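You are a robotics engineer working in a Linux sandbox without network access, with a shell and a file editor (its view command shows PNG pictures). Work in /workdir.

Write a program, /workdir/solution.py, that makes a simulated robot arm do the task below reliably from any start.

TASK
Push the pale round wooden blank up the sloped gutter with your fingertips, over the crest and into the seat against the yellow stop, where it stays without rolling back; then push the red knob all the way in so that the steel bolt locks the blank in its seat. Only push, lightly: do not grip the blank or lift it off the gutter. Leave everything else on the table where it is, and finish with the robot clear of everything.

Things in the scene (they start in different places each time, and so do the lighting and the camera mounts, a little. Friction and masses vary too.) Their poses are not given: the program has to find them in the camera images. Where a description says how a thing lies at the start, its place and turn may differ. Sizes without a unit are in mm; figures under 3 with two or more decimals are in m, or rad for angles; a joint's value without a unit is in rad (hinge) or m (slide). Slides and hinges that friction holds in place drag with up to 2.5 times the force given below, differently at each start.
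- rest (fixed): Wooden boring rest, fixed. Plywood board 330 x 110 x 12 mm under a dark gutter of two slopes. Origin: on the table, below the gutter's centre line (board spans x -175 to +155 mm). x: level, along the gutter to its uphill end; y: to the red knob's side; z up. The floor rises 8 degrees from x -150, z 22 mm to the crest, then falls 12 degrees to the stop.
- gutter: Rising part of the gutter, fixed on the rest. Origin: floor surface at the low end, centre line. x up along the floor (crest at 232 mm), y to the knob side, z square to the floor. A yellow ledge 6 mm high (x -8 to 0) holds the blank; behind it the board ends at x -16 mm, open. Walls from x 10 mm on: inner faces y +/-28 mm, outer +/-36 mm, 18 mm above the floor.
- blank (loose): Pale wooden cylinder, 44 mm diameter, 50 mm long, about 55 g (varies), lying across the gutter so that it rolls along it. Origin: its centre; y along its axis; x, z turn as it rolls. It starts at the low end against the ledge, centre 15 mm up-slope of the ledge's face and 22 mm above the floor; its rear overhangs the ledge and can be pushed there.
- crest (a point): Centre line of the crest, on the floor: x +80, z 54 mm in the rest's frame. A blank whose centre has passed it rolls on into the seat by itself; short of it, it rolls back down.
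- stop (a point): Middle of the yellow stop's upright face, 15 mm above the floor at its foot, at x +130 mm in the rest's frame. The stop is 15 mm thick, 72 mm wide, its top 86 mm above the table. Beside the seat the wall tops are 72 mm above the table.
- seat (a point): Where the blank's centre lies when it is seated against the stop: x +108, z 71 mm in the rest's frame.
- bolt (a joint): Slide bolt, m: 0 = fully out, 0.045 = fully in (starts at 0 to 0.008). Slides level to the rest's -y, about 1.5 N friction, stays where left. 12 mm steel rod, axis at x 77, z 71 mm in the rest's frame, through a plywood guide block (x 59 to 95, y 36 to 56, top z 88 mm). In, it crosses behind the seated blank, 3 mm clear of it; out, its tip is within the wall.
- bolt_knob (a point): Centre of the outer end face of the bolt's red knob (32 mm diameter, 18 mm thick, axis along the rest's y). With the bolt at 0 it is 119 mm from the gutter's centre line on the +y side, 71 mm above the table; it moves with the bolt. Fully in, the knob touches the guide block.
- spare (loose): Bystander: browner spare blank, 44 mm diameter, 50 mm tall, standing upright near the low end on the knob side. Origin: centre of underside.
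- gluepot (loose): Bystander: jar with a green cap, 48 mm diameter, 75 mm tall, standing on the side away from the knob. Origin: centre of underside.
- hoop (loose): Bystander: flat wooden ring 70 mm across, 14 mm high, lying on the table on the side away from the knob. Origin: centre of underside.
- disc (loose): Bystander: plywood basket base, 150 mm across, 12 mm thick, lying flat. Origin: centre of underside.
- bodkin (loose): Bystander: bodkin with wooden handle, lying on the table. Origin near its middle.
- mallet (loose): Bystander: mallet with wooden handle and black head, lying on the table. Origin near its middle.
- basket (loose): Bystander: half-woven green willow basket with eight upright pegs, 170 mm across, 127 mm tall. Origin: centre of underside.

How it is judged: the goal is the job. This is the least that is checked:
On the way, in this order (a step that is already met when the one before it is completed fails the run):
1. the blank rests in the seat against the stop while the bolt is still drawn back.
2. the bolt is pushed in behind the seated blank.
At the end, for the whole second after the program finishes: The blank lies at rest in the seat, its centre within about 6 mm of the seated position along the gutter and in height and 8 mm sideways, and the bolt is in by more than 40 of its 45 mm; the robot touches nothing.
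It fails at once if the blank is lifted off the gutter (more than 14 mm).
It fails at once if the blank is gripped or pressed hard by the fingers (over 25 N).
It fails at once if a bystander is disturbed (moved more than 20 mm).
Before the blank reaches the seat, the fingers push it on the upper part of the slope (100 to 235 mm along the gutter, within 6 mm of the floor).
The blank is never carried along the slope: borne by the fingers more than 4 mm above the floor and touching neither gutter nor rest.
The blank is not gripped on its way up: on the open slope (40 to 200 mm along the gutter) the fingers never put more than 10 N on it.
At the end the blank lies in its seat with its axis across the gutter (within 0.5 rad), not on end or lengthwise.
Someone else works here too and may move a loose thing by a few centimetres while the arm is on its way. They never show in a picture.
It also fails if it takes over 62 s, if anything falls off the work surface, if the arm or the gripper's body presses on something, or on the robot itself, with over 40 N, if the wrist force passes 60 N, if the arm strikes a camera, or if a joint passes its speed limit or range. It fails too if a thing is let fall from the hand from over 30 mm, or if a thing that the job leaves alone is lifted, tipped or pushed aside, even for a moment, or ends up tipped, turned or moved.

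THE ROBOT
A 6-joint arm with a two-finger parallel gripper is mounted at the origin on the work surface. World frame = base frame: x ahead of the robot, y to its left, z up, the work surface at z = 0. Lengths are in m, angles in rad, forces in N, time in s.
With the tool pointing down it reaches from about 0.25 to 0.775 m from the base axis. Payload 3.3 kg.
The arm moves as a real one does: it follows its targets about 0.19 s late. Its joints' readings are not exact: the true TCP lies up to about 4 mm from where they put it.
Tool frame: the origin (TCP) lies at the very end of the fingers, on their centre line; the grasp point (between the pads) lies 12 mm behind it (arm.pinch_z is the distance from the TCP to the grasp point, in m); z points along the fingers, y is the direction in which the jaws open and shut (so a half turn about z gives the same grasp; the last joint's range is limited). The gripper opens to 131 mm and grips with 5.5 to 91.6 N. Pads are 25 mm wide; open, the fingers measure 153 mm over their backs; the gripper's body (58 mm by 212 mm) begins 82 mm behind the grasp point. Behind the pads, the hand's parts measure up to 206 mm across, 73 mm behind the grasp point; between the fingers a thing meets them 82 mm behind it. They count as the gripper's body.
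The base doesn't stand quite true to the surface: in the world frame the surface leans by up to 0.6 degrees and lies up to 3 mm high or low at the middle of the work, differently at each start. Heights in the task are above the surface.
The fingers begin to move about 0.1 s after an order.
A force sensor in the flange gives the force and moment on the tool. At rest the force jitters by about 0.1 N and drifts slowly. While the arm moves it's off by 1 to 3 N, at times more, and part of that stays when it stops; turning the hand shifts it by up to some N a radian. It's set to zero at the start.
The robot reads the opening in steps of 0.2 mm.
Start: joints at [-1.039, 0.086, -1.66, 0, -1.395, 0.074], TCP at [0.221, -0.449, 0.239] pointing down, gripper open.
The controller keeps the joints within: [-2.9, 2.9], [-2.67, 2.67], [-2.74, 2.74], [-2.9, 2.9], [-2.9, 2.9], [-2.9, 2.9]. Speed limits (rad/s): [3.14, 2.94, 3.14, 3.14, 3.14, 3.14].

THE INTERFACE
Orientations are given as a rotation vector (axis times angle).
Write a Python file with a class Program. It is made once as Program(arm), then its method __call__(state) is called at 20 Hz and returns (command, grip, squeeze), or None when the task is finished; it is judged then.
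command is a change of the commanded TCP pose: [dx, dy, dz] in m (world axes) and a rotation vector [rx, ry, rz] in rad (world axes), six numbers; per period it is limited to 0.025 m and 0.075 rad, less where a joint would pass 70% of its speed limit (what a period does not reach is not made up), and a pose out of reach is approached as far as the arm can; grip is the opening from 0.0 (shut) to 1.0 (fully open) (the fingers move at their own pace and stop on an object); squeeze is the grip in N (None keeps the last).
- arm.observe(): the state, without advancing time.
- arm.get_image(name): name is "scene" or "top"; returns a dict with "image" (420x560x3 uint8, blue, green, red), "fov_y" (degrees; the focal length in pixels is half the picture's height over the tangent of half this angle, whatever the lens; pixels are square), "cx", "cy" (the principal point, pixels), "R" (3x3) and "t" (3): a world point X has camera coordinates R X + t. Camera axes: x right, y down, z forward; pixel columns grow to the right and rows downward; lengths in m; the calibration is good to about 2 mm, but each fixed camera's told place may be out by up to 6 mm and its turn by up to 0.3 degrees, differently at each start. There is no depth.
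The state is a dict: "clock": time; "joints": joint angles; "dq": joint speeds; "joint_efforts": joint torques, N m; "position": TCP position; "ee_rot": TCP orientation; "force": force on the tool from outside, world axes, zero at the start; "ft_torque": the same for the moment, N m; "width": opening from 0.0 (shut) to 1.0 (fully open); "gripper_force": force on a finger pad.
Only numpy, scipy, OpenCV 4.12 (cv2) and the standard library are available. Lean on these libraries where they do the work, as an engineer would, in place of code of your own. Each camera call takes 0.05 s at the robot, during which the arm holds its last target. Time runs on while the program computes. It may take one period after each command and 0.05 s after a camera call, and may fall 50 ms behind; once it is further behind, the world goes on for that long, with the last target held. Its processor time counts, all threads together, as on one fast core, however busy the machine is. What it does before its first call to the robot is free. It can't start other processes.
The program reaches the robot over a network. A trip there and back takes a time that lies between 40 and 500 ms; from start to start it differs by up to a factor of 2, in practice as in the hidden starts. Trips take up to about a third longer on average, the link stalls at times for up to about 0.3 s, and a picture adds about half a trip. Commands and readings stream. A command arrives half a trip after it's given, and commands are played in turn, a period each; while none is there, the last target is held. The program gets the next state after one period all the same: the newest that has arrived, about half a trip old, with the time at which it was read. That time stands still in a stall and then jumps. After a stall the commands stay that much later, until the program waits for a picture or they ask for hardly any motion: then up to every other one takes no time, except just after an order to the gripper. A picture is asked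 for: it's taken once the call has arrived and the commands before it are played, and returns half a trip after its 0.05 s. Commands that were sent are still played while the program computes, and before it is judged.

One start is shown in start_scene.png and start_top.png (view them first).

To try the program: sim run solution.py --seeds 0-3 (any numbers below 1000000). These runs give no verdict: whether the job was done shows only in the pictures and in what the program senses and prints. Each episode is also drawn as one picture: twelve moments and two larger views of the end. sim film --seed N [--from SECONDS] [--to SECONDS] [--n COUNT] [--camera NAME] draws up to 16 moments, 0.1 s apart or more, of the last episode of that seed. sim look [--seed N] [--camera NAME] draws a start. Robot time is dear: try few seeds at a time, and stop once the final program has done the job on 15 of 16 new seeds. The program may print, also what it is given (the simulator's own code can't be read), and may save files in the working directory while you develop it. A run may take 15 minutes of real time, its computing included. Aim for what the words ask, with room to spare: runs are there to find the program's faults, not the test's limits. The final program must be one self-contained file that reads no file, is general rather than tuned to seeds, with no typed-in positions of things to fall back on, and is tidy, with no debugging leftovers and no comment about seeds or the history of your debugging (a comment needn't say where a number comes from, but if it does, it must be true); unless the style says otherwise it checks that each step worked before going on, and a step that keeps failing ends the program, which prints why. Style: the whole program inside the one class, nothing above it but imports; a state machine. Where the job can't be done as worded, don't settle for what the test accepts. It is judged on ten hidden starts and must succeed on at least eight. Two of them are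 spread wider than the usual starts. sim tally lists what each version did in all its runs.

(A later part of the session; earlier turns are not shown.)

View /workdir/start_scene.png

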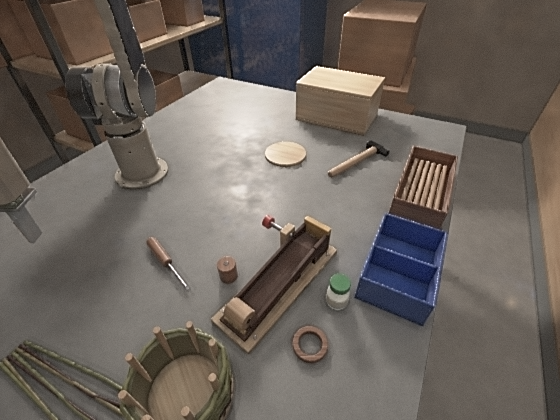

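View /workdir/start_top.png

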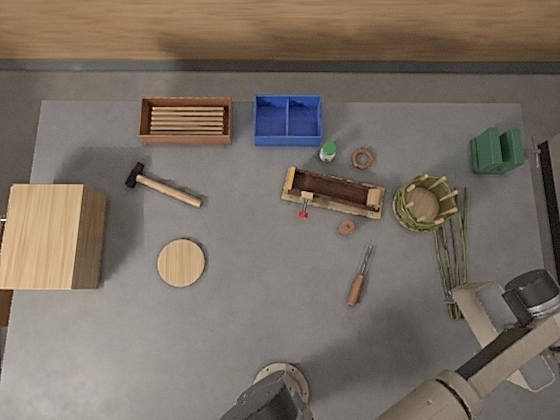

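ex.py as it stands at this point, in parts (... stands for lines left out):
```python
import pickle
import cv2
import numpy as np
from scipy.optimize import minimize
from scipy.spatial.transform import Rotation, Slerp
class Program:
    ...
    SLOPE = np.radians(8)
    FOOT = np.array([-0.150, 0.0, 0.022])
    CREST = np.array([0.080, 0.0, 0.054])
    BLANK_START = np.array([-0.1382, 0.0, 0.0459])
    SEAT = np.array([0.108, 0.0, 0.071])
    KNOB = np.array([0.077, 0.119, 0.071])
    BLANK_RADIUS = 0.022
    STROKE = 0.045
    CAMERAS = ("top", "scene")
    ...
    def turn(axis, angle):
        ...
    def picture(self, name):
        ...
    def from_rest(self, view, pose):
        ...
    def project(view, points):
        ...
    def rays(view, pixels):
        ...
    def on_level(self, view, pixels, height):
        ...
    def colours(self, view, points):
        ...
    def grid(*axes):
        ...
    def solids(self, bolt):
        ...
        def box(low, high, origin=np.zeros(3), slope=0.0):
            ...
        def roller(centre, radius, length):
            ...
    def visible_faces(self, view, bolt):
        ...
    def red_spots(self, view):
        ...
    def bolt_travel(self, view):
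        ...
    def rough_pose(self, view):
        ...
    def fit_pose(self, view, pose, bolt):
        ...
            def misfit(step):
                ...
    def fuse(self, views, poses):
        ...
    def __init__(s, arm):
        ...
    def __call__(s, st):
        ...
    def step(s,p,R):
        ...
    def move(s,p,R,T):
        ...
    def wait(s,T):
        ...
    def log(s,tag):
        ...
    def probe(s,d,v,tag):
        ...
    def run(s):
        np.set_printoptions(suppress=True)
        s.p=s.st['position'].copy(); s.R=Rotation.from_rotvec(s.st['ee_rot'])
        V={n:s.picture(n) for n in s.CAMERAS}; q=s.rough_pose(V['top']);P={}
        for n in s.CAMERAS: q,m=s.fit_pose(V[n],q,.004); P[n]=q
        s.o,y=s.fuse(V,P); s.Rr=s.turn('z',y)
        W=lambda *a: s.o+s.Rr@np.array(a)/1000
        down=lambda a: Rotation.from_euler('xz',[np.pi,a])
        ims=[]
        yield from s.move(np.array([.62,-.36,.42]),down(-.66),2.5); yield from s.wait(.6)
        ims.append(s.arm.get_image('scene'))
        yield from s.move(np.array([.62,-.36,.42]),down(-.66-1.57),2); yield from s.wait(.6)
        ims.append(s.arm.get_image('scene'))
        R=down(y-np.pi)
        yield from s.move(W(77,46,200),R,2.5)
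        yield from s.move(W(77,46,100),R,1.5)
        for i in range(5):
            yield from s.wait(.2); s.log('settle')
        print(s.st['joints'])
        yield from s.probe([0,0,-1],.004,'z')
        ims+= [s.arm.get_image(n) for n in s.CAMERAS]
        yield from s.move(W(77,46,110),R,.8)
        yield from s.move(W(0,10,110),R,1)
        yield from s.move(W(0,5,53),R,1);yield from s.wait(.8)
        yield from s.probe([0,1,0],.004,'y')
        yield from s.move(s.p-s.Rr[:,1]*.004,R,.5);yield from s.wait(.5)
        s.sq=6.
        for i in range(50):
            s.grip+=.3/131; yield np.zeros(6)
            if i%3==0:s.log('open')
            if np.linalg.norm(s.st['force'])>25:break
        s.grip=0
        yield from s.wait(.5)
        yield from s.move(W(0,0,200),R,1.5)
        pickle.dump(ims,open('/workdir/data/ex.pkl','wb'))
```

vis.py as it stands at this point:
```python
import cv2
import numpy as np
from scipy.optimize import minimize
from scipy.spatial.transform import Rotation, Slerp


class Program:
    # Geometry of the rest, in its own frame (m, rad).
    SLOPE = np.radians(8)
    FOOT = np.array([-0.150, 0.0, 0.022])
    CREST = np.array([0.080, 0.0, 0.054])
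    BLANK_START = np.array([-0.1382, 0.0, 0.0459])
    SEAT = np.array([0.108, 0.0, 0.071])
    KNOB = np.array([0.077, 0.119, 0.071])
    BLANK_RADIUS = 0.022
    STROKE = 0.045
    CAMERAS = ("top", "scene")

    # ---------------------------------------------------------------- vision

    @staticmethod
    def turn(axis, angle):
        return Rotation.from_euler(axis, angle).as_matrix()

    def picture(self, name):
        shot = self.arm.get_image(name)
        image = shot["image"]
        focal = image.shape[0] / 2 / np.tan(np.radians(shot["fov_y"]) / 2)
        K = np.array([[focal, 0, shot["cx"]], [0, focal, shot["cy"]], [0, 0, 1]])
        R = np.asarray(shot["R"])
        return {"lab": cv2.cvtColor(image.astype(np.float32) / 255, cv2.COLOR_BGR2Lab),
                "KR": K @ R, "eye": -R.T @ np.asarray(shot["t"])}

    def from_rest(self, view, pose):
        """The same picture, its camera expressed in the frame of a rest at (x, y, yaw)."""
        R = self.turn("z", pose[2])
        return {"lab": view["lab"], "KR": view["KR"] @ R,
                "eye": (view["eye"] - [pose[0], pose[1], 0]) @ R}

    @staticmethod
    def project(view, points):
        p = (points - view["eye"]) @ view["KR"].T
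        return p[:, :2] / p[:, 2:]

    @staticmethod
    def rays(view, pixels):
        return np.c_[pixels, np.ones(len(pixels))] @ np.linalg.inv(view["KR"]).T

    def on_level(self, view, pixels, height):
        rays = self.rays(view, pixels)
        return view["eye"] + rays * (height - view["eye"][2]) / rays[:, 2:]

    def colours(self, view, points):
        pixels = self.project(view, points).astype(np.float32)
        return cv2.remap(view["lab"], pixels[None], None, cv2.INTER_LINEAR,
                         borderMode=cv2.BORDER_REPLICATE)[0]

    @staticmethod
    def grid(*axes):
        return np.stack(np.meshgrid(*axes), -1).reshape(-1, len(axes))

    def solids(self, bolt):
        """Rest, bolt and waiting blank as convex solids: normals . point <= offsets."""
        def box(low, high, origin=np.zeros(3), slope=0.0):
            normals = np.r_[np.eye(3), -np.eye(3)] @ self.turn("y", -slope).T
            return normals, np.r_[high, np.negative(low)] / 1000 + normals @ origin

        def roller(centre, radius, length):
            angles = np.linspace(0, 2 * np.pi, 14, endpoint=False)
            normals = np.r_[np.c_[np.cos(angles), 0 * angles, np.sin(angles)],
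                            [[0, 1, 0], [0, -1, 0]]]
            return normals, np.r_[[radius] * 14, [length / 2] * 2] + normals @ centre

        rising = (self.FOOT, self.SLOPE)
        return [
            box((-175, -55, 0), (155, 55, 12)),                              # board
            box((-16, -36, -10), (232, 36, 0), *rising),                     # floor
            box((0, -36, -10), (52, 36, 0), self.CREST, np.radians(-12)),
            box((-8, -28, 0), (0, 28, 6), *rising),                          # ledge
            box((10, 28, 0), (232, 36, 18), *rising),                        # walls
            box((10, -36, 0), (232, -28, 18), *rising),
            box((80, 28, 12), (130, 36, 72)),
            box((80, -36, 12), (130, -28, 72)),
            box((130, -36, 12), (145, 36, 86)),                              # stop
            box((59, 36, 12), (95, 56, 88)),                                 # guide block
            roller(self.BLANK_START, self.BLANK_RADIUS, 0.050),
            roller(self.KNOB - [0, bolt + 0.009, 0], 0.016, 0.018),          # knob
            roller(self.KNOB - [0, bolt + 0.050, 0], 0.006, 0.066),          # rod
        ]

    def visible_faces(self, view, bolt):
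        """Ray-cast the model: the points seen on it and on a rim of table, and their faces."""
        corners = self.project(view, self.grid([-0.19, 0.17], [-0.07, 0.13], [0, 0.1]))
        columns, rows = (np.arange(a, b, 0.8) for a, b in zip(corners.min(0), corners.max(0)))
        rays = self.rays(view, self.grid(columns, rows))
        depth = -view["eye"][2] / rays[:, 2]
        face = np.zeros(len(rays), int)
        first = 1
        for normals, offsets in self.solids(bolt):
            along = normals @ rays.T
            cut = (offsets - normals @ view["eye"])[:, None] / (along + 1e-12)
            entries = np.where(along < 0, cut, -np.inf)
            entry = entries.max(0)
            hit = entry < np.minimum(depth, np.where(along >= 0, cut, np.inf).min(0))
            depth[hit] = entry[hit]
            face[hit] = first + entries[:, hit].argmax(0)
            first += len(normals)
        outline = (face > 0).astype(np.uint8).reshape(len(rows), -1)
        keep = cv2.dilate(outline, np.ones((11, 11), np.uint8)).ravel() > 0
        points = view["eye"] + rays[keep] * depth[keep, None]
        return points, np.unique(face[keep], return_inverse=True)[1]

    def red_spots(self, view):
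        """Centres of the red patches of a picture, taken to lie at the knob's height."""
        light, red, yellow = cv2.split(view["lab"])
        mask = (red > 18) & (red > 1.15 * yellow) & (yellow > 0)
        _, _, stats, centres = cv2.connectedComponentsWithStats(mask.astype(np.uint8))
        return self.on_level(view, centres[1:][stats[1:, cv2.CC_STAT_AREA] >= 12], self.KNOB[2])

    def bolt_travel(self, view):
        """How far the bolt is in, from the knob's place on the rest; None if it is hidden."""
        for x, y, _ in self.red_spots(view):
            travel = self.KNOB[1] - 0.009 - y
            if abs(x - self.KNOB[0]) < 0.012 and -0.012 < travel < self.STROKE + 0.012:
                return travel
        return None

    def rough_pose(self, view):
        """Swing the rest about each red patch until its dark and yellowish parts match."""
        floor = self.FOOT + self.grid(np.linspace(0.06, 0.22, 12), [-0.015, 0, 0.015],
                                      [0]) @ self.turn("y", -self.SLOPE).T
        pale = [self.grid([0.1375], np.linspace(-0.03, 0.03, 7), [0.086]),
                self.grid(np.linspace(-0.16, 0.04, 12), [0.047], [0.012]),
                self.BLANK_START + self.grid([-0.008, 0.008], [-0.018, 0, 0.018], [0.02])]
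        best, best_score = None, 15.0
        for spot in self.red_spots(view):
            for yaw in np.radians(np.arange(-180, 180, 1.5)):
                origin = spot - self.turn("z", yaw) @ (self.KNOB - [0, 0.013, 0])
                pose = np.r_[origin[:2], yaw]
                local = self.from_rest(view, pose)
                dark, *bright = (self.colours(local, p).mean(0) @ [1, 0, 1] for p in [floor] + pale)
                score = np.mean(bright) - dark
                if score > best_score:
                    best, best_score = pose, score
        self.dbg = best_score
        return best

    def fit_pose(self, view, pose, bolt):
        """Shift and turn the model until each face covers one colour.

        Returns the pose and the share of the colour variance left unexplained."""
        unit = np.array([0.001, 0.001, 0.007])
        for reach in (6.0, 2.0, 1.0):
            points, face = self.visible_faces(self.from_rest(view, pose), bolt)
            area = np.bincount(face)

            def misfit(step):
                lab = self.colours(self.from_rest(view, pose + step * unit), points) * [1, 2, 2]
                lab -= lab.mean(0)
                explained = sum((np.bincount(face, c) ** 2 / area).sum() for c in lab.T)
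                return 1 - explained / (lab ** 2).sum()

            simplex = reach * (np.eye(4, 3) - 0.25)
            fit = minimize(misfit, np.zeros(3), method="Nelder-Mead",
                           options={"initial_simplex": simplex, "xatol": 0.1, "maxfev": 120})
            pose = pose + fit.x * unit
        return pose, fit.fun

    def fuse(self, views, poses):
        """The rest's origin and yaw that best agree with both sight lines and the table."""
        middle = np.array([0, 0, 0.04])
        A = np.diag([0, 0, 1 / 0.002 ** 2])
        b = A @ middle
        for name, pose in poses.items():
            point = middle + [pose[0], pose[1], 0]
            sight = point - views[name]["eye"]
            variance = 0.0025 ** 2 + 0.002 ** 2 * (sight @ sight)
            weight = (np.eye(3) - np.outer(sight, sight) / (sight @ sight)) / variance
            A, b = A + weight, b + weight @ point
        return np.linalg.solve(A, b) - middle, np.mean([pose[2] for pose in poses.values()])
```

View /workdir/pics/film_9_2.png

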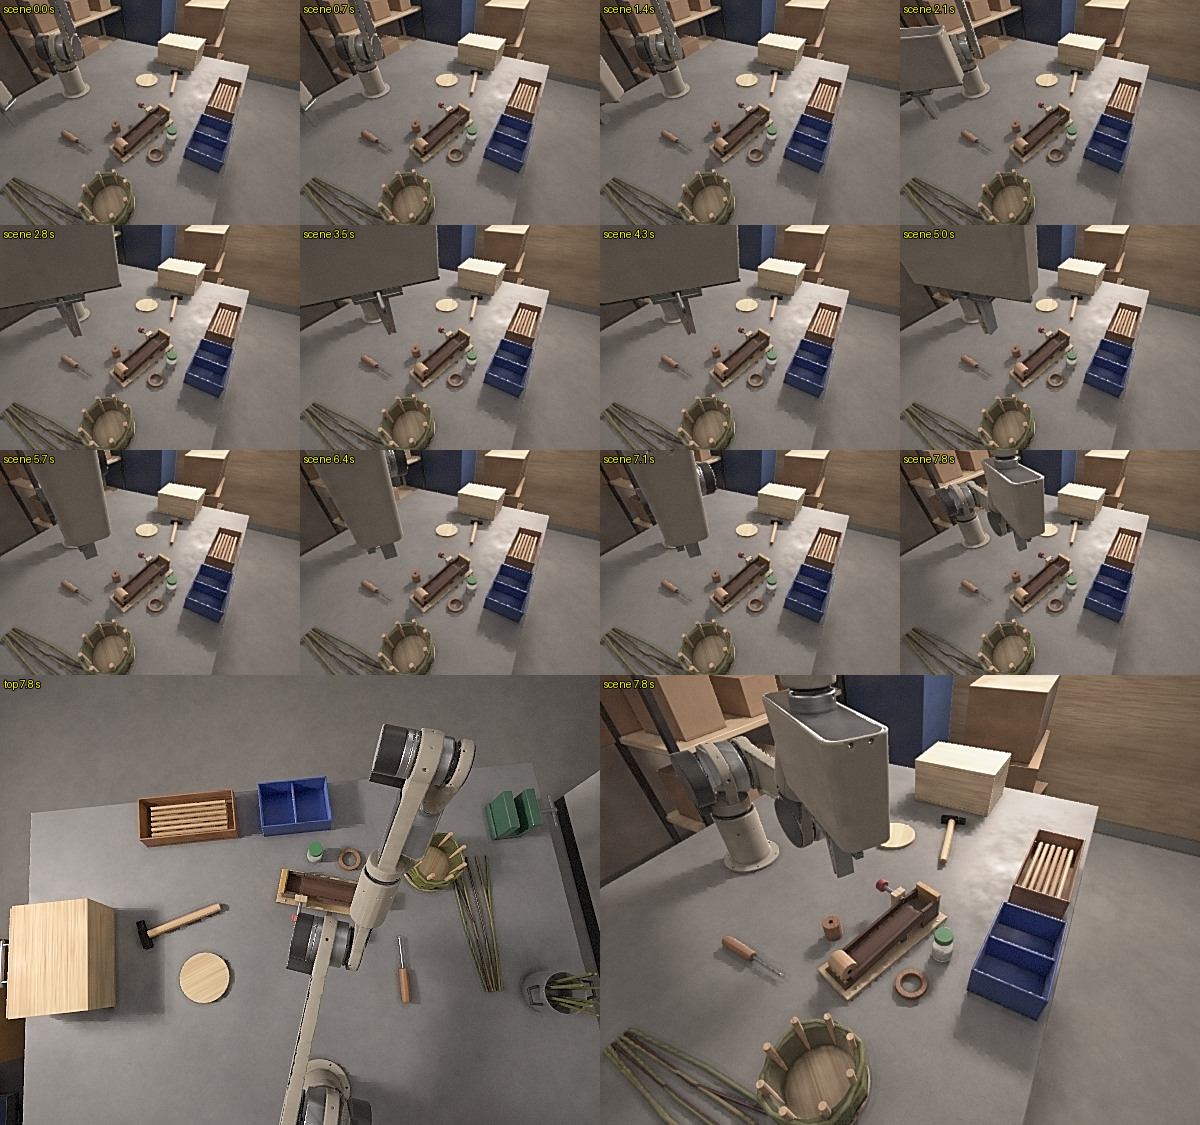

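```bash
cd /workdir; sim film --seed 2 --from 3.4 --to 5.4 --n 4 --camera scene; sed -i 's/\[.62,-.36,.42\]/[.54,-.30,.30]/g' ex.py; sim run ex.py --seeds 2; python3 -c "
import pickle,cv2,numpy as np
I=[i['image'] for i in pickle.load(open('data/ex.pkl','rb'))]
cv2.imwrite('pics/ex.png',cv2.resize(np.vstack([np.hstack(I[:2]),np.hstack(I[2:])]),None,fx=1.6,fy=1.6,interpolation=cv2.INTER_CUBIC))"
```

```text
picture: /workdir/pics/part_0_2.png
seed 2: ran (32.53 s, 0.33 s of it while the program computed)
  peaks (forces smoothed over 0.04 s; joint_speed as a share of its limit): {'wrist_N': 18.26, 'joint_speed': 0.39}
  printed:
    settle 10.78 [ 77.  46. 100.] [ 76.7  45.9 101.8] [-1.6  0.4 -0.1] 0.6 0.0
    settle 10.99 [ 77.  46. 100.] [ 76.9  45.7 100.9] [-2.2 -0.1 -0.1] 0.6 0.0
    settle 11.18 [ 77.  46. 100.] [ 76.9  45.8 100.6] [-2.   0.   0.1] 0.6 0.0
    settle 11.39 [ 77.  46. 100.] [ 76.9  45.9 100.5] [-2.2  0.4  0.4] 0.6 0.0
    settle 11.59 [ 77.  46. 100.] [ 76.8  45.9 100.4] [-2.1  0.3  0.3] 0.6 0.0
    [ 0.05874259  0.32187074 -1.68975516 -0.00078056 -1.13026728  1.91024874]
    z 11.63 [77.  46.  99.8] [ 76.9  45.9 100.4] [-2.1  0.4  0.2] 0.6 0.0
    z 12.13 [77.  46.  97.8] [76.8 45.9 99.2] [-1.7  0.  -0.2] 0.6 0.0
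    z 12.63 [77.  46.  95.8] [76.8 45.9 97.2] [-2.3  0.3  0.3] 0.6 0.0
    z 13.14 [77.  46.  93.8] [76.9 45.9 95.2] [-1.9  0.5  0.5] 0.6 0.0
    z 13.63 [77.  46.  91.8] [76.9 45.9 93.2] [-1.7  0.3  0.4] 0.6 0.0
    z 14.13 [77.  46.  89.8] [76.8 45.9 91.2] [-1.2  0.1 -0. ] 0.6 0.0
    z 14.63 [77.  46.  87.8] [76.8 45.9 89.2] [-0.9  0.2  0.4] 0.6 0.0
    z 14.98 [77.  46.  86.4] [76.9 45.9 88. ] [-1.3  1.5  5. ] 0.6 2.5
    z 15.03 [77.  46.  86.2] [76.9 45.9 88. ] [-1.3  1.4  5. ] 0.6 2.5
    z 15.08 [77. 46. 86.] [76.9 45.9 88. ] [-1.6  3.   5.6] 0.6 2.8
    z 15.13 [77.  46.  85.8] [76.8 45.9 88. ] [-1.6  3.2  7.7] 0.6 3.8
    z 15.18 [77.  46.  85.6] [76.9 45.9 88. ] [-1.4  3.7 11.6] 0.6 5.8
    hold 15.28 [77.  46.  85.6] [76.8 45.9 87.9] [-1.8  5.2 14. ] 0.6 6.9
    hold 15.38 [77.  46.  85.6] [76.9 45.9 87.9] [-1.6  5.4 16.1] 0.6 8.0
    hold 15.49 [77.  46.  85.6] [76.9 45.9 87.9] [-2.   6.4 17.3] 0.6 8.5
    hold 15.58 [77.  46.  85.6] [76.9 45.8 87.9] [-2.   6.4 17.3] 0.6 8.6
    hold 15.69 [77.  46.  85.6] [76.9 45.9 87.9] [-1.9  6.4 17.4] 0.6 8.6
    y 19.63 [-0.   5.2 53. ] [-0.1  4.8 53.5] [-1.2  0.8  0.1] 0.6 0.0
    y 20.13 [-0.   7.2 53. ] [-0.6  6.5 52. ] [-1.4  0.8 -0.5] 0.6 0.0
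    y 20.63 [-0.   9.2 53. ] [-0.8  8.  53.2] [-1.2  0.6 -0.3] 0.6 0.0
    y 21.13 [-0.  11.2 53. ] [-1.2  9.9 53.4] [-1.   0.6 -0.4] 0.6 0.0
    y 21.63 [-0.  13.2 53. ] [-0.3 12.  53.4] [-1.6  0.3 -0.1] 0.6 0.0
    y 22.08 [-0. 15. 53.] [-0.3 13.8 53.4] [-2.1 -0.6 -0.3] 0.6 0.0
    y 22.13 [-0.  15.2 53. ] [-0.3 14.  53.4] [-2.  -0.3  0.2] 0.6 0.0
    y 22.38 [-0.  16.2 53. ] [-0.3 15.  53.4] [-1.6 -0.6  0.3] 0.6 0.0
    y 22.63 [-0.  17.2 53. ] [-0.3 16.  53.4] [-2.3  0.2 -0.2] 0.6 0.0
    y 23.13 [-0.  19.2 53. ] [-0.3 18.  53.4] [-2.   0.6  0.8] 0.6 0.0
    y 23.63 [-0.  21.2 53. ] [-0.3 20.  53.4] [-1.7  0.7  0.5] 0.6 0.0
    y 24.13 [-0.  23.2 53. ] [-0.2 22.  53.4] [-1.3  0.1  1. ] 0.6 0.0
    y 24.63 [-0.  25.2 53. ] [-0.3 24.  53.4] [-1.8 -0.1  0.5] 0.6 0.0
    y 24.73 [-0.  25.6 53. ] [-0.3 24.3 53.4] [-2.3 -0.9 -0.1] 0.6 0.4
    y 24.78 [-0.  25.8 53. ] [-0.2 24.3 53.5] [-2.3 -1.3 -0.3] 0.6 0.6
    y 24.83 [-0. 26. 53.] [-0.2 24.3 53.5] [-2.4 -2.2 -1.1] 0.6 1.1
    y 24.89 [-0.  26.2 53. ] [-0.2 24.3 53.5] [-2.8 -3.8 -1.9] 0.6 1.6
    y 24.93 [-0.  26.4 53. ] [-0.2 24.4 53.5] [-2.8 -4.4 -2.5] 0.6 2.1
    y 24.98 [-0.  26.6 53. ] [-0.2 24.4 53.5] [-3.1 -5.8 -3.4] 0.6 2.7
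    y 25.04 [-0.  26.8 53. ] [-0.2 24.4 53.5] [-3.  -6.7 -4.5] 0.6 3.2
    y 25.08 [-0. 27. 53.] [-0.2 24.4 53.6] [-3.2 -7.5 -5.1] 0.6 3.5
    hold 25.18 [-0. 27. 53.] [-0.2 24.5 53.6] [-3.3 -9.1 -6.5] 0.6 4.2
    hold 25.28 [-0. 27. 53.] [-0.2 24.5 53.6] [ -3.7 -10.2  -7.8] 0.6 4.8
    hold 25.39 [-0. 27. 53.] [-0.2 24.5 53.6] [ -3.6 -10.9  -8.5] 0.6 5.1
    hold 25.48 [-0. 27. 53.] [-0.2 24.5 53.6] [ -3.7 -10.9  -8.6] 0.6 5.2
    hold 25.59 [-0. 27. 53.] [-0.2 24.5 53.6] [ -3.8 -10.9  -8.5] 0.6 5.2
    open 26.63 [-0. 23. 53.] [ 0.1 23.  53.4] [-2.8  0.8 -0.5] 0.6 0.0
    open 26.78 [-0. 23. 53.] [ 0.2 22.9 53.4] [-3.   0.8 -0.4] 0.6 0.0
    open 26.94 [-0. 23. 53.] [ 0.1 22.9 53.4] [-3.   1.  -0.4] 0.9 0.0
    open 27.09 [-0. 23. 53.] [ 0.2 22.9 53.4] [-3.2  0.9 -0.3] 1.7 0.0
    open 27.23 [-0. 23. 53.] [ 0.2 22.9 53.4] [-3.1  1.  -0.1] 2.6 0.0
    open 27.38 [-0. 23. 53.] [ 0.2 22.8 53.5] [-2.8 -0.5 -1.6] 3.5 0.8
    open 27.53 [-0. 23. 53.] [ 0.2 22.5 53.6] [-4.1 -5.7 -5.9] 4.2 3.0
    open 27.68 [-0. 23. 53.] [ 0.2 22.2 53.6] [ -4.8 -10.3  -8.5] 5.2 5.1
    open 27.83 [-0. 23. 53.] [ 0.2 22.  53.6] [ -5.5 -11.3  -9.2] 5.4 5.7
    open 27.98 [-0. 23. 53.] [ 0.2 22.  53.6] [ -5.4 -11.4  -9.4] 5.4 5.7
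    open 28.13 [-0. 23. 53.] [ 0.2 22.  53.7] [ -5.5 -11.3  -9.4] 5.4 5.7
    open 28.29 [-0. 23. 53.] [ 0.2 22.  53.6] [ -5.5 -11.2  -9.3] 5.4 5.7
    open 28.36 [-0. 23. 53.] [ 0.2 22.  53.6] [ -5.4 -11.2  -9.4] 5.4 5.7
    open 28.59 [-0. 23. 53.] [ 0.2 22.  53.6] [ -5.5 -11.3  -9.3] 5.4 5.7
    open 28.73 [-0. 23. 53.] [ 0.2 22.  53.6] [ -5.4 -11.6  -9.2] 5.4 5.7
    open 28.88 [-0. 23. 53.] [ 0.3 22.  53.6] [ -5.4 -11.3  -9.2] 5.4 5.7
    open 29.04 [-0. 23. 53.] [ 0.2 22.  53.6] [ -5.5 -11.3  -9.1] 5.4 5.7
seed 2 drawn, picture: /workdir/pics/film_10_2.png
1 run
```

View /workdir/pics/ex.png

View /workdir/pics/part_0_2.png

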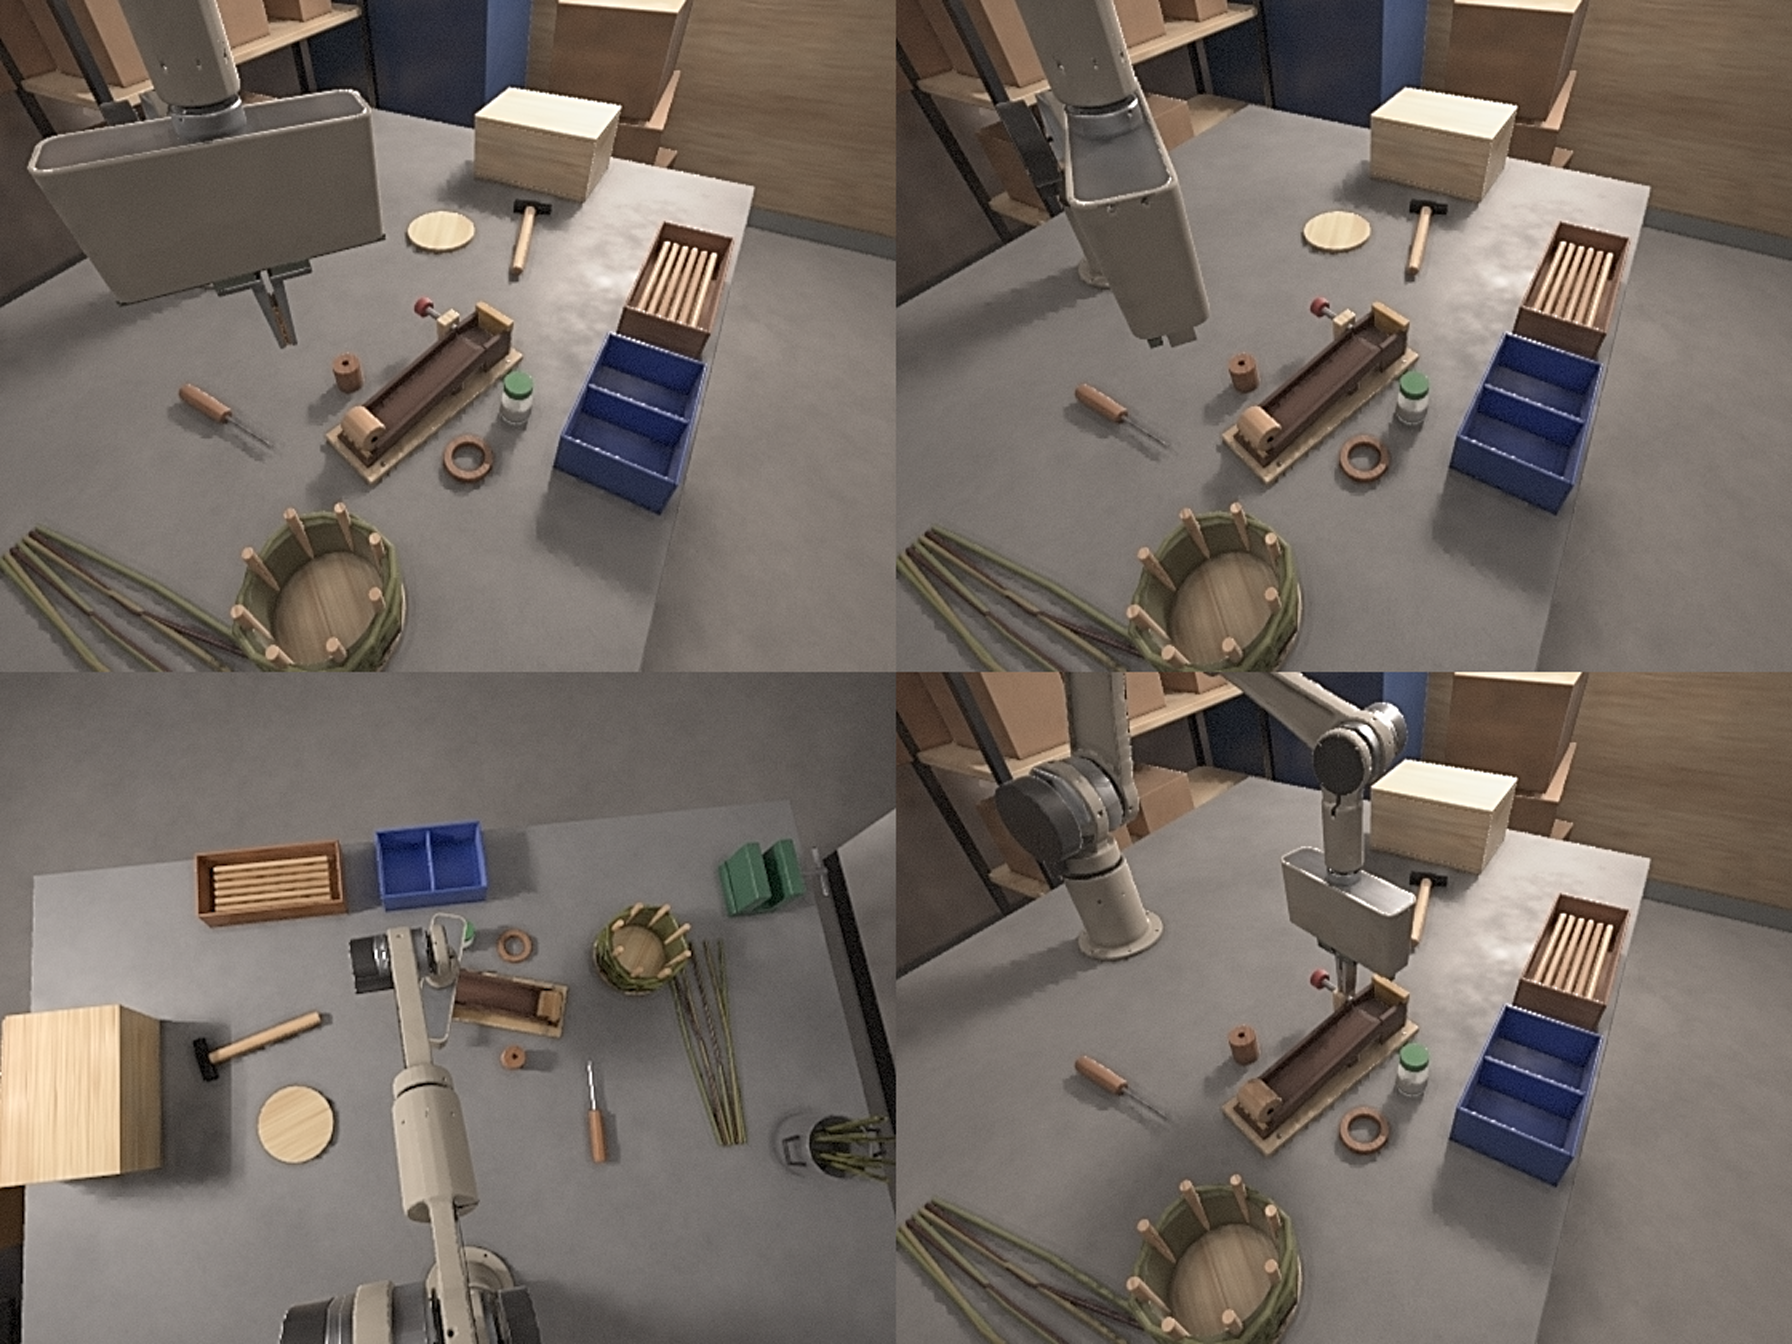

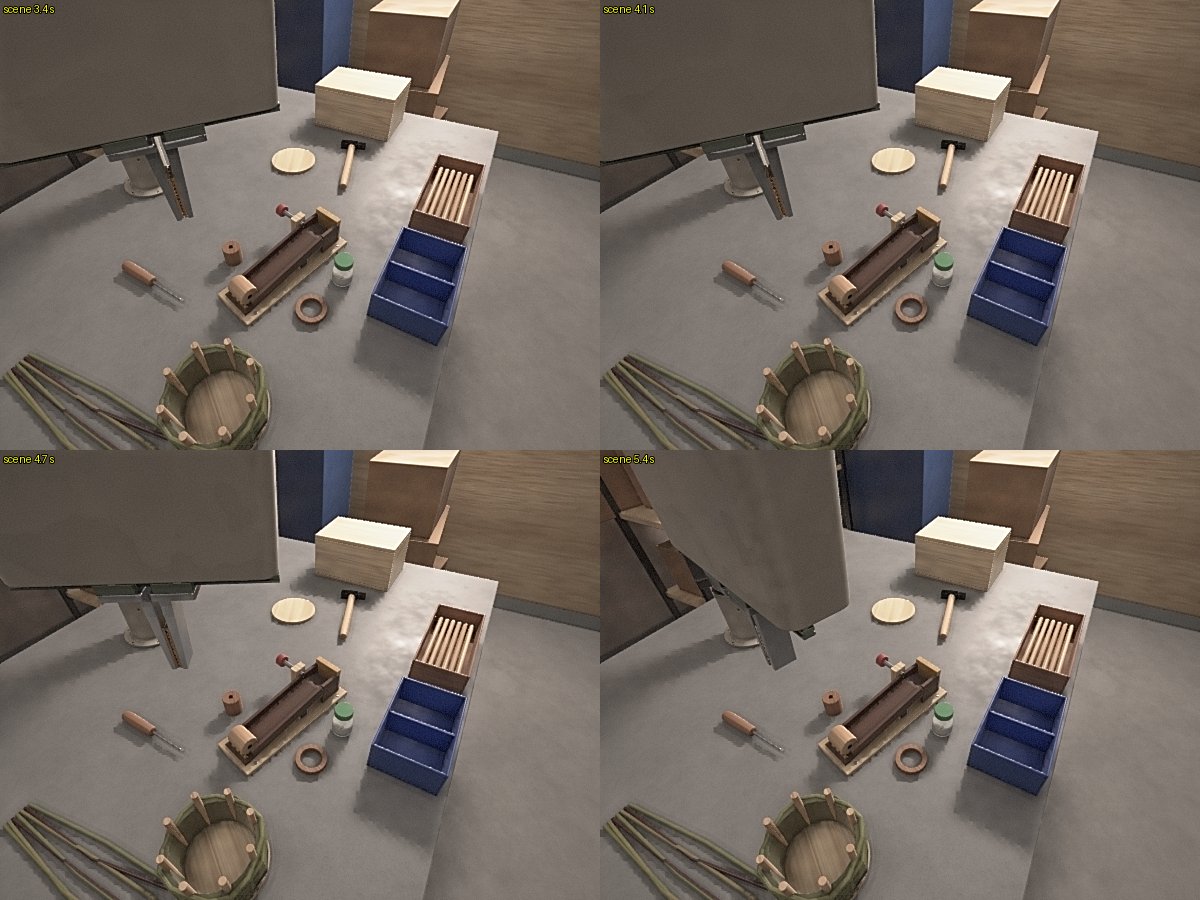

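```bash
cd /workdir; python3 - <<'E'
v=open('vis.py').read()
vision=v[v.index("    # ---------------------------------------------------------------- vision"):].replace("        self.dbg = best_score\n","")
head='''import cv2
import numpy as np
from scipy.optimize import minimize
from scipy.spatial.transform import Rotation


class Program:
    """Pushes the blank up the gutter into its seat and locks it there with the bolt.

    The cameras find the rest, and three light touches on it take out the errors of cameras
    and arm. Each state is a generator that yields one command per period and returns the
    next state, or raises RuntimeError if its step did not work.

    A hand pose is (x, y, z, yaw, lean) in the rest's frame; lean tips the hand back towards
    the low end. Units are m, rad, N and s.
    """

    # The rest, in its own frame.
    SLOPE = np.radians(8)
    FOOT = np.array([-0.150, 0.0, 0.022])
    CREST = np.array([0.080, 0.0, 0.054])
    BLANK_START = np.array([-0.1382, 0.0, 0.0459])
    SEAT = np.array([0.108, 0.0, 0.071])
    KNOB = np.array([0.077, 0.119, 0.071])
    STOP_X = 0.130
    WALL_Y = 0.028
    BLANK_RADIUS = 0.022
    STROKE = 0.045

    # The robot.
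    CAMERAS = ("top", "scene")
    PERIOD = 0.05
    FULL_OPENING = 0.131
    HALF_PAD = 0.0125
    TIP_THICKNESS = 0.006

    # How the job is done.
    FINGER_GAP = 0.018          # two fingertips this far apart keep the blank square
    TIP_HEIGHT = 0.013          # above the floor: over the ledge, under the blank's centre
    PUSH_LEAN = np.radians(16)  # meets the blank below its centre, so friction cannot jam it
    HOVER = 0.110               # fingertips clear of the rest
    TRAVEL = 0.170              # fingertips clear of the bystanders
    SQUEEZE = 25.0
    MAX_FAILURES = 3
    LAST_RETRY = 52.0

    def __init__(self, arm):
        self.arm = arm
        self.reading = None
        self.origin = self.axes = None
        self.seen_at = {}
        self.target = self.home = self.hand_yaw = None
        self.gap = self.FINGER_GAP
        self.failures = {}
        self.retry_from = {self.check_seat: self.get_behind, self.check_lock: self.push_bolt}
        self.state = self.locate
        self.commands = self.state()

    def __call__(self, reading):
        self.reading = reading
        while self.state:
            try:
                return next(self.commands), self.gap / self.FULL_OPENING, self.SQUEEZE
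            except StopIteration as finished:
                self.state = finished.value
            except RuntimeError as fault:
                self.state = self.after_failure(fault)
            self.commands = self.state() if self.state else None
        return None

    def after_failure(self, fault):
        name = self.state.__name__
        self.failures[name] = self.failures.get(name, 0) + 1
        print(f"{name} failed: {fault}")
        if self.state == self.give_up:
            return None
        if self.failures[name] >= self.MAX_FAILURES:
            print(f"Giving up: {name} keeps failing.")
            return self.give_up
        if self.reading["clock"] > self.LAST_RETRY:
            print("Giving up: no time is left to try again.")
            return self.give_up
        return self.retry_from.get(self.state, self.state)

    # ---------------------------------------------------------------- states

    def locate(self):
        yield from self.pause(0.1)
        views = {name: self.picture(name) for name in self.CAMERAS}
        pose = self.rough_pose(views["top"])
        self.require(pose is not None, "the rest is not to be seen")
        for name, view in views.items():
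            pose, misfit = self.fit_pose(view, pose)
            self.require(misfit < 0.6, f"the rest's shape does not fit the {name} picture")
            self.seen_at[name] = pose
        apart = np.abs(self.seen_at["top"] - self.seen_at["scene"])
        self.require(all(apart < [0.03, 0.03, 0.05]), "the cameras disagree about the rest")
        self.origin, yaw = self.fuse(views, self.seen_at)
        self.axes = self.turn("z", yaw)
        self.home = self.measured()
        self.target = self.home.copy()
        # Jaws across the gutter, whichever way keeps the last joint nearer its middle.
        base_swing = np.arctan2(self.origin[1], self.origin[0]) - self.reading["joints"][0]
        self.hand_yaw = np.pi * np.round((self.home[3] + base_swing) / np.pi)
        return self.touch_stop

    def touch_stop(self):
        x = self.STOP_X - self.HALF_PAD
        yield from self.hover_over(x - 0.015, 0)
        yield from self.move(self.pose(x - 0.015, 0, 0.074), 0.06)
        yield from self.register(0, x)
        return self.touch_floor

    def touch_floor(self):
        x = -0.060
        z = self.floor(x + self.HALF_PAD)
        yield from self.hover_over(x, 0)
        yield from self.move(self.pose(x, 0, z + 0.011), 0.08)
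        yield from self.register(2, z)
        return self.touch_wall

    def touch_wall(self):
        x = self.target[0]
        yield from self.move(self.pose(x, 0, self.floor(x) + 0.008), 0.03)
        yield from self.register(1, self.WALL_Y - self.gap / 2 - self.TIP_THICKNESS)
        return self.get_behind

    def get_behind(self):
        """Come down close behind the blank, leaning away from whatever stands behind it."""
        self.gap = self.FINGER_GAP
        start = self.push_path()[0]
        yield from self.hover_over(-0.060, 0)
        self.require(self.sees_blank(self.look("scene"), self.BLANK_START),
                     "the blank is not at the ledge")
        yield from self.move(np.r_[start[:2], self.HOVER, start[3:]], 0.16)
        yield from self.arrive()
        yield from self.move(start, 0.05)
        yield from self.arrive()
        return self.push_blank

    def push_blank(self):
        path = self.push_path()
        try:
            yield from self.move(path, 0.045, limit=5.0)
            yield from self.arrive()
        except RuntimeError:
            # Lead the blank back down: rolling freely, it could jump the ledge.
            passed = np.searchsorted(path[:, 0], self.target[0])
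            yield from self.move(path[:max(passed, 1)][::-1], 0.06, limit=np.inf)
            raise
        return self.check_seat

    def check_seat(self):
        yield from self.hover_over(self.KNOB[0], self.KNOB[1] + 0.016)
        if not self.sees_blank(self.look("scene"), self.SEAT):
            yield from self.withdraw()
            self.require(self.sees_blank(self.look("top"), self.SEAT),
                         "the blank is not in the seat")
        return self.push_bolt

    def push_bolt(self):
        """Push the knob with the back of the shut fingers until it meets the guide block."""
        self.gap = 0.0
        x, out, z = self.KNOB + [0, 0.016, -0.006]
        shot = self.KNOB[1] - self.STROKE + self.TIP_THICKNESS
        yield from self.hover_over(x, out)
        yield from self.move(self.pose(x, out, z), 0.06)
        yield from self.move(self.pose(x, shot + 0.007, z), 0.035, limit=12.0)
        reached = yield from self.press(1, shot, 8.0)
        self.require(reached < shot + 0.004, "the bolt sticks before it is fully in")
        return self.check_lock

    def check_lock(self):
        yield from self.withdraw()
        view = self.look("top")
        travel = self.bolt_travel(view)
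        self.require(travel is not None and travel > self.STROKE - 0.005,
                     "the knob is not seen against the guide block")
        if self.sees_blank(view, self.SEAT):
            print("Done: the blank is in its seat and the bolt is in.")
        else:
            print("Giving up: the bolt is in, but the blank is not seen in its seat.")
        return None

    def give_up(self):
        if self.target is not None:
            yield from self.withdraw()
        return None

    @staticmethod
    def require(condition, complaint):
        if not condition:
            raise RuntimeError(complaint)

    # ---------------------------------------------------------------- motion

    def floor(self, x):
        return self.FOOT[2] + (x - self.FOOT[0]) * np.tan(self.SLOPE)

    def pose(self, x, y, z, lean=0.0):
        return np.array([x, y, z, self.hand_yaw, lean])

    def push_path(self):
        """Hand poses that take the fingertips' front edge from behind the blank to the crest."""
        rear = self.BLANK_START[0] - self.BLANK_RADIUS
        edge = [(rear - 0.006, np.radians(-6)), (rear + 0.003, 0.0),
                (rear + 0.030, self.SLOPE), (rear + 0.065, self.PUSH_LEAN),
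                (self.CREST[0] - 0.004, self.PUSH_LEAN)]
        lowest = self.floor(self.BLANK_START[0])
        return np.array([
            self.pose(x - self.HALF_PAD * np.cos(lean), 0,
                      max(self.floor(x), lowest) + self.TIP_HEIGHT - self.HALF_PAD * np.sin(lean),
                      lean)
            for x, lean in edge])

    def measured(self):
        tool = self.axes.T @ Rotation.from_rotvec(self.reading["ee_rot"]).as_matrix()
        yaw, pitch, _ = Rotation.from_matrix(tool @ self.turn("x", np.pi)).as_euler("zyx")
        if self.target is not None:
            yaw = np.unwrap([self.target[3], yaw])[1]
        return np.r_[(self.reading["position"] - self.origin) @ self.axes, yaw, -pitch]

    def load(self, wrist_zero):
        """Contact force: the pad reading is half of it; the wrist counts beyond its error."""
        wrist = np.linalg.norm(self.reading["force"] - wrist_zero)
        return max(2 * self.reading["gripper_force"], wrist - 8.0)

    def step_to(self, pose):
        """The command that changes the target to the given pose."""
        old, new = (self.axes @ self.turn("zy", [p[3], -p[4]]) for p in (self.target, pose))
        shift = self.axes @ (pose - self.target)[:3]
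        self.target = pose.copy()
        return np.r_[shift, Rotation.from_matrix(new @ old.T).as_rotvec()]

    def pause(self, seconds):
        for _ in range(round(seconds / self.PERIOD)):
            yield np.zeros(6)

    def move(self, poses, speed, limit=4.0):
        """Go smoothly through one or more poses; fail on a contact force over the limit."""
        path = np.vstack([self.target, poses])
        legs = np.linalg.norm(np.diff(path, axis=0) / [speed, speed, speed, 1.4, 0.6], axis=1)
        marks = np.r_[0, np.cumsum(legs)]
        if marks[-1] < 1e-3:
            return
        count = int(marks[-1] * np.pi / 2 / self.PERIOD) + 4
        wrist_zero = np.array(self.reading["force"])
        for phase in np.linspace(0, np.pi, count + 1)[1:]:
            if self.load(wrist_zero) > limit:
                yield self.step_to(self.measured())
                raise RuntimeError("the hand met unexpected resistance")
            mark = marks[-1] * (1 - np.cos(phase)) / 2
            yield self.step_to(np.array([np.interp(mark, marks, axis) for axis in path.T]))

    def arrive(self):
        """Wait for the arm to reach its target; if it does not, go on from where it is."""
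        for _ in range(round(2.0 / self.PERIOD)):
            if all(np.abs(self.measured() - self.target) < [0.0015] * 3 + [0.01] * 2):
                return
            yield np.zeros(6)
        self.target = self.measured()
        raise RuntimeError("the arm did not reach its target")

    def rise(self, height):
        pose = self.target.copy()
        pose[2] = max(pose[2], height)
        yield from self.move(pose, 0.16, limit=25.0)

    def hover_over(self, x, y):
        yield from self.rise(self.HOVER)
        if self.target[2] > self.TRAVEL:
            yield from self.move(self.pose(x, y, self.TRAVEL), 0.5)
            yield from self.arrive()
        yield from self.move(self.pose(x, y, self.HOVER), 0.25)

    def withdraw(self):
        yield from self.rise(self.TRAVEL)
        yield from self.move(self.home, 0.5)
        yield from self.pause(0.3)

    def press(self, axis, expected, force):
        """Creep along an axis until the force is felt, back off, and return where that was.

        The target never leads the arm by much, which bounds the force on a slow link."""
        yield from self.arrive()
        sense = np.sign(expected - self.target[axis])
        way = sense * np.eye(5)[axis]
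        wrist_zero = np.array(self.reading["force"])
        deadline = self.reading["clock"] + 8.0
        contact = None
        while sense * (self.target[axis] - expected) < 0.016 and self.reading["clock"] < deadline:
            load = self.load(wrist_zero)
            if load > force:
                contact = self.measured()[axis]
                break
            room = 0.002 + load / 4000 - (self.target - self.measured()) @ way
            yield self.step_to(self.target + way * np.clip(room, 0, 0.006 * self.PERIOD))
        for _ in range(3):
            yield self.step_to(self.target - way * 0.0025)
        yield from self.arrive()
        self.require(contact is not None, "nothing firm was felt where it should be")
        return contact

    def register(self, axis, expected):
        """Touch the rest and shift its frame so that the touch lies where it is expected."""
        error = (yield from self.press(axis, expected, 1.0)) - expected
        self.require(abs(error) < 0.014, "the rest is not where the cameras put it")
        self.origin += self.axes[:, axis] * error
        self.target[axis] -= error
        self.home[axis] -= error

'''
vision=vision.replace("def fit_pose(self, view, pose, bolt)","def fit_pose(self, view, pose)").replace("pose), bolt)","pose))").replace("def visible_faces(self, view, bolt)","def visible_faces(self, view)").replace("self.solids(bolt)","self.solids()").replace("def solids(self, bolt)","def solids(self)").replace("bolt + 0.009","0.013").replace("bolt + 0.050","0.054").replace("(6.0, 2.0, 1.0)","(10.0, 4.0, 2.0, 1.0)")
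vision=vision.replace('''    @staticmethod
    def project(''','''    def look(self, name):
        """A new picture, in the frame of the rest as that camera saw it."""
        return self.from_rest(self.picture(name), self.seen_at[name])

    @staticmethod
    def project(''')
vision+='''
    def blank_contrast(self, view, centre):
        """How much yellower than the bare floor the side of a blank at this centre looks."""
        inward = -np.sign(centre[0]) * self.BLANK_RADIUS
        angles, across = self.grid(np.radians([20, 35, 50]), np.linspace(-0.012, 0.015, 6)).T
        side = centre + np.c_[inward * np.cos(angles), across, abs(inward) * np.sin(angles)]
        x, y = self.grid(np.linspace(-0.06, 0.05, 8), [0, 0.01]).T
        bare = np.c_[x, y, self.floor(x)]
        return np.median(self.colours(view, side), 0) - np.median(self.colours(view, bare), 0)

    def sees_blank(self, view, centre):
        return True
'''
open('solution.py','w').write(head+vision)
E
cat > devtail.py <<'E'


import pickle
Base=Program
class Program(Base):
    def __init__(s,arm):
        super().__init__(arm); s.last=None; s.pk=0; s.wk=0; s.shots=[]; s.tr=[]; s.line=[]
    def picture(s,n):
        v=super().picture(n); s.shots.append((s.state.__name__,n,v)); return v
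    def press(s,a,e,f):
        c=yield from super().press(a,e,f); s.line.append('[ax%d %+.1f]'%(a,(c-e)*1000)); return c
    def __call__(s,r):
        n=s.state.__name__
        s.pk=max(s.pk,2*r['gripper_force'])
        if s.target is not None: s.tr.append((n,r['clock'],s.target.copy(),s.measured(),r['force']@s.axes,r['gripper_force'],r['width'],r['joints']))
        o=super().__call__(r)
        if o is None or s.state.__name__!=n:
            s.line.append('%s t%.1f f%.1f;'%(n,r['clock'],s.pk)); s.pk=0
        if o is None:
            k='%d_%d'%tuple(s.origin[:2]*1000)
            print(' '.join(s.line)); print(k,'yaw',round(s.seen_at['top'][2]*57.3),'j6',np.round(max(abs(t[7][5]) for t in s.tr),2),'bolt',s.bolt_travel(s.from_rest(s.shots[-1][2],s.seen_at['top'])))
            pickle.dump((s.shots,s.seen_at,s.tr),open('/workdir/data/r_%s.pkl'%k,'wb'))
        return o
E
cat solution.py devtail.py > dev.py; sim run dev.py --seeds 1-2
```

```text
seed 1: ran (54.84 s, 0.35 s of it while the program computed)
  peaks (forces smoothed over 0.04 s; joint_speed as a share of its limit): {'wrist_N': 13.77, 'joint_speed': 0.47}
  printed:
    push_bolt failed: the bolt sticks before it is fully in
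    push_bolt failed: the bolt sticks before it is fully in
    push_bolt failed: the bolt sticks before it is fully in
    Giving up: push_bolt keeps failing.
    locate t0.1 f0.0; [ax0 -5.4] touch_stop t7.7 f4.1; [ax2 +2.3] touch_floor t13.6 f8.7; [ax1 -3.1] touch_wall t16.5 f3.3; get_behind t21.7 f0.0; push_blank t30.7 f0.4; check_seat t32.6 f0.0; [ax1 +5.8] [ax1 +5.8] [ax1 +5.9] push_bolt t49.8 f11.7; give_up t53.5 f0.0;
    531_66 yaw 94 j6 1.93 bolt 0.004982962233455249
seed 2: ran (60.98 s, 0.39 s of it while the program computed)
  peaks (forces smoothed over 0.04 s; joint_speed as a share of its limit): {'wrist_N': 15.63, 'joint_speed': 0.19}
  printed:
    push_bolt failed: the bolt sticks before it is fully in
    push_bolt failed: the bolt sticks before it is fully in
    push_bolt failed: the bolt sticks before it is fully in
    Giving up: push_bolt keeps failing.
    locate t0.1 f0.0; [ax0 -2.1] touch_stop t9.4 f6.2; [ax2 -1.3] touch_floor t16.4 f8.1; [ax1 +2.5] touch_wall t20.7 f5.5; get_behind t26.1 f0.0; push_blank t35.0 f0.4; check_seat t37.0 f0.0; [ax1 +5.5] [ax1 +5.5] [ax1 +5.5] push_bolt t54.8 f12.9; give_up t59.6 f0.0;
    571_-92 yaw 74 j6 1.88 bolt -0.009882045925047642
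seed 1 drawn, picture: /workdir/pics/film_12_1.png
seed 2 drawn, picture: /workdir/pics/film_12_2.png
2 run
```

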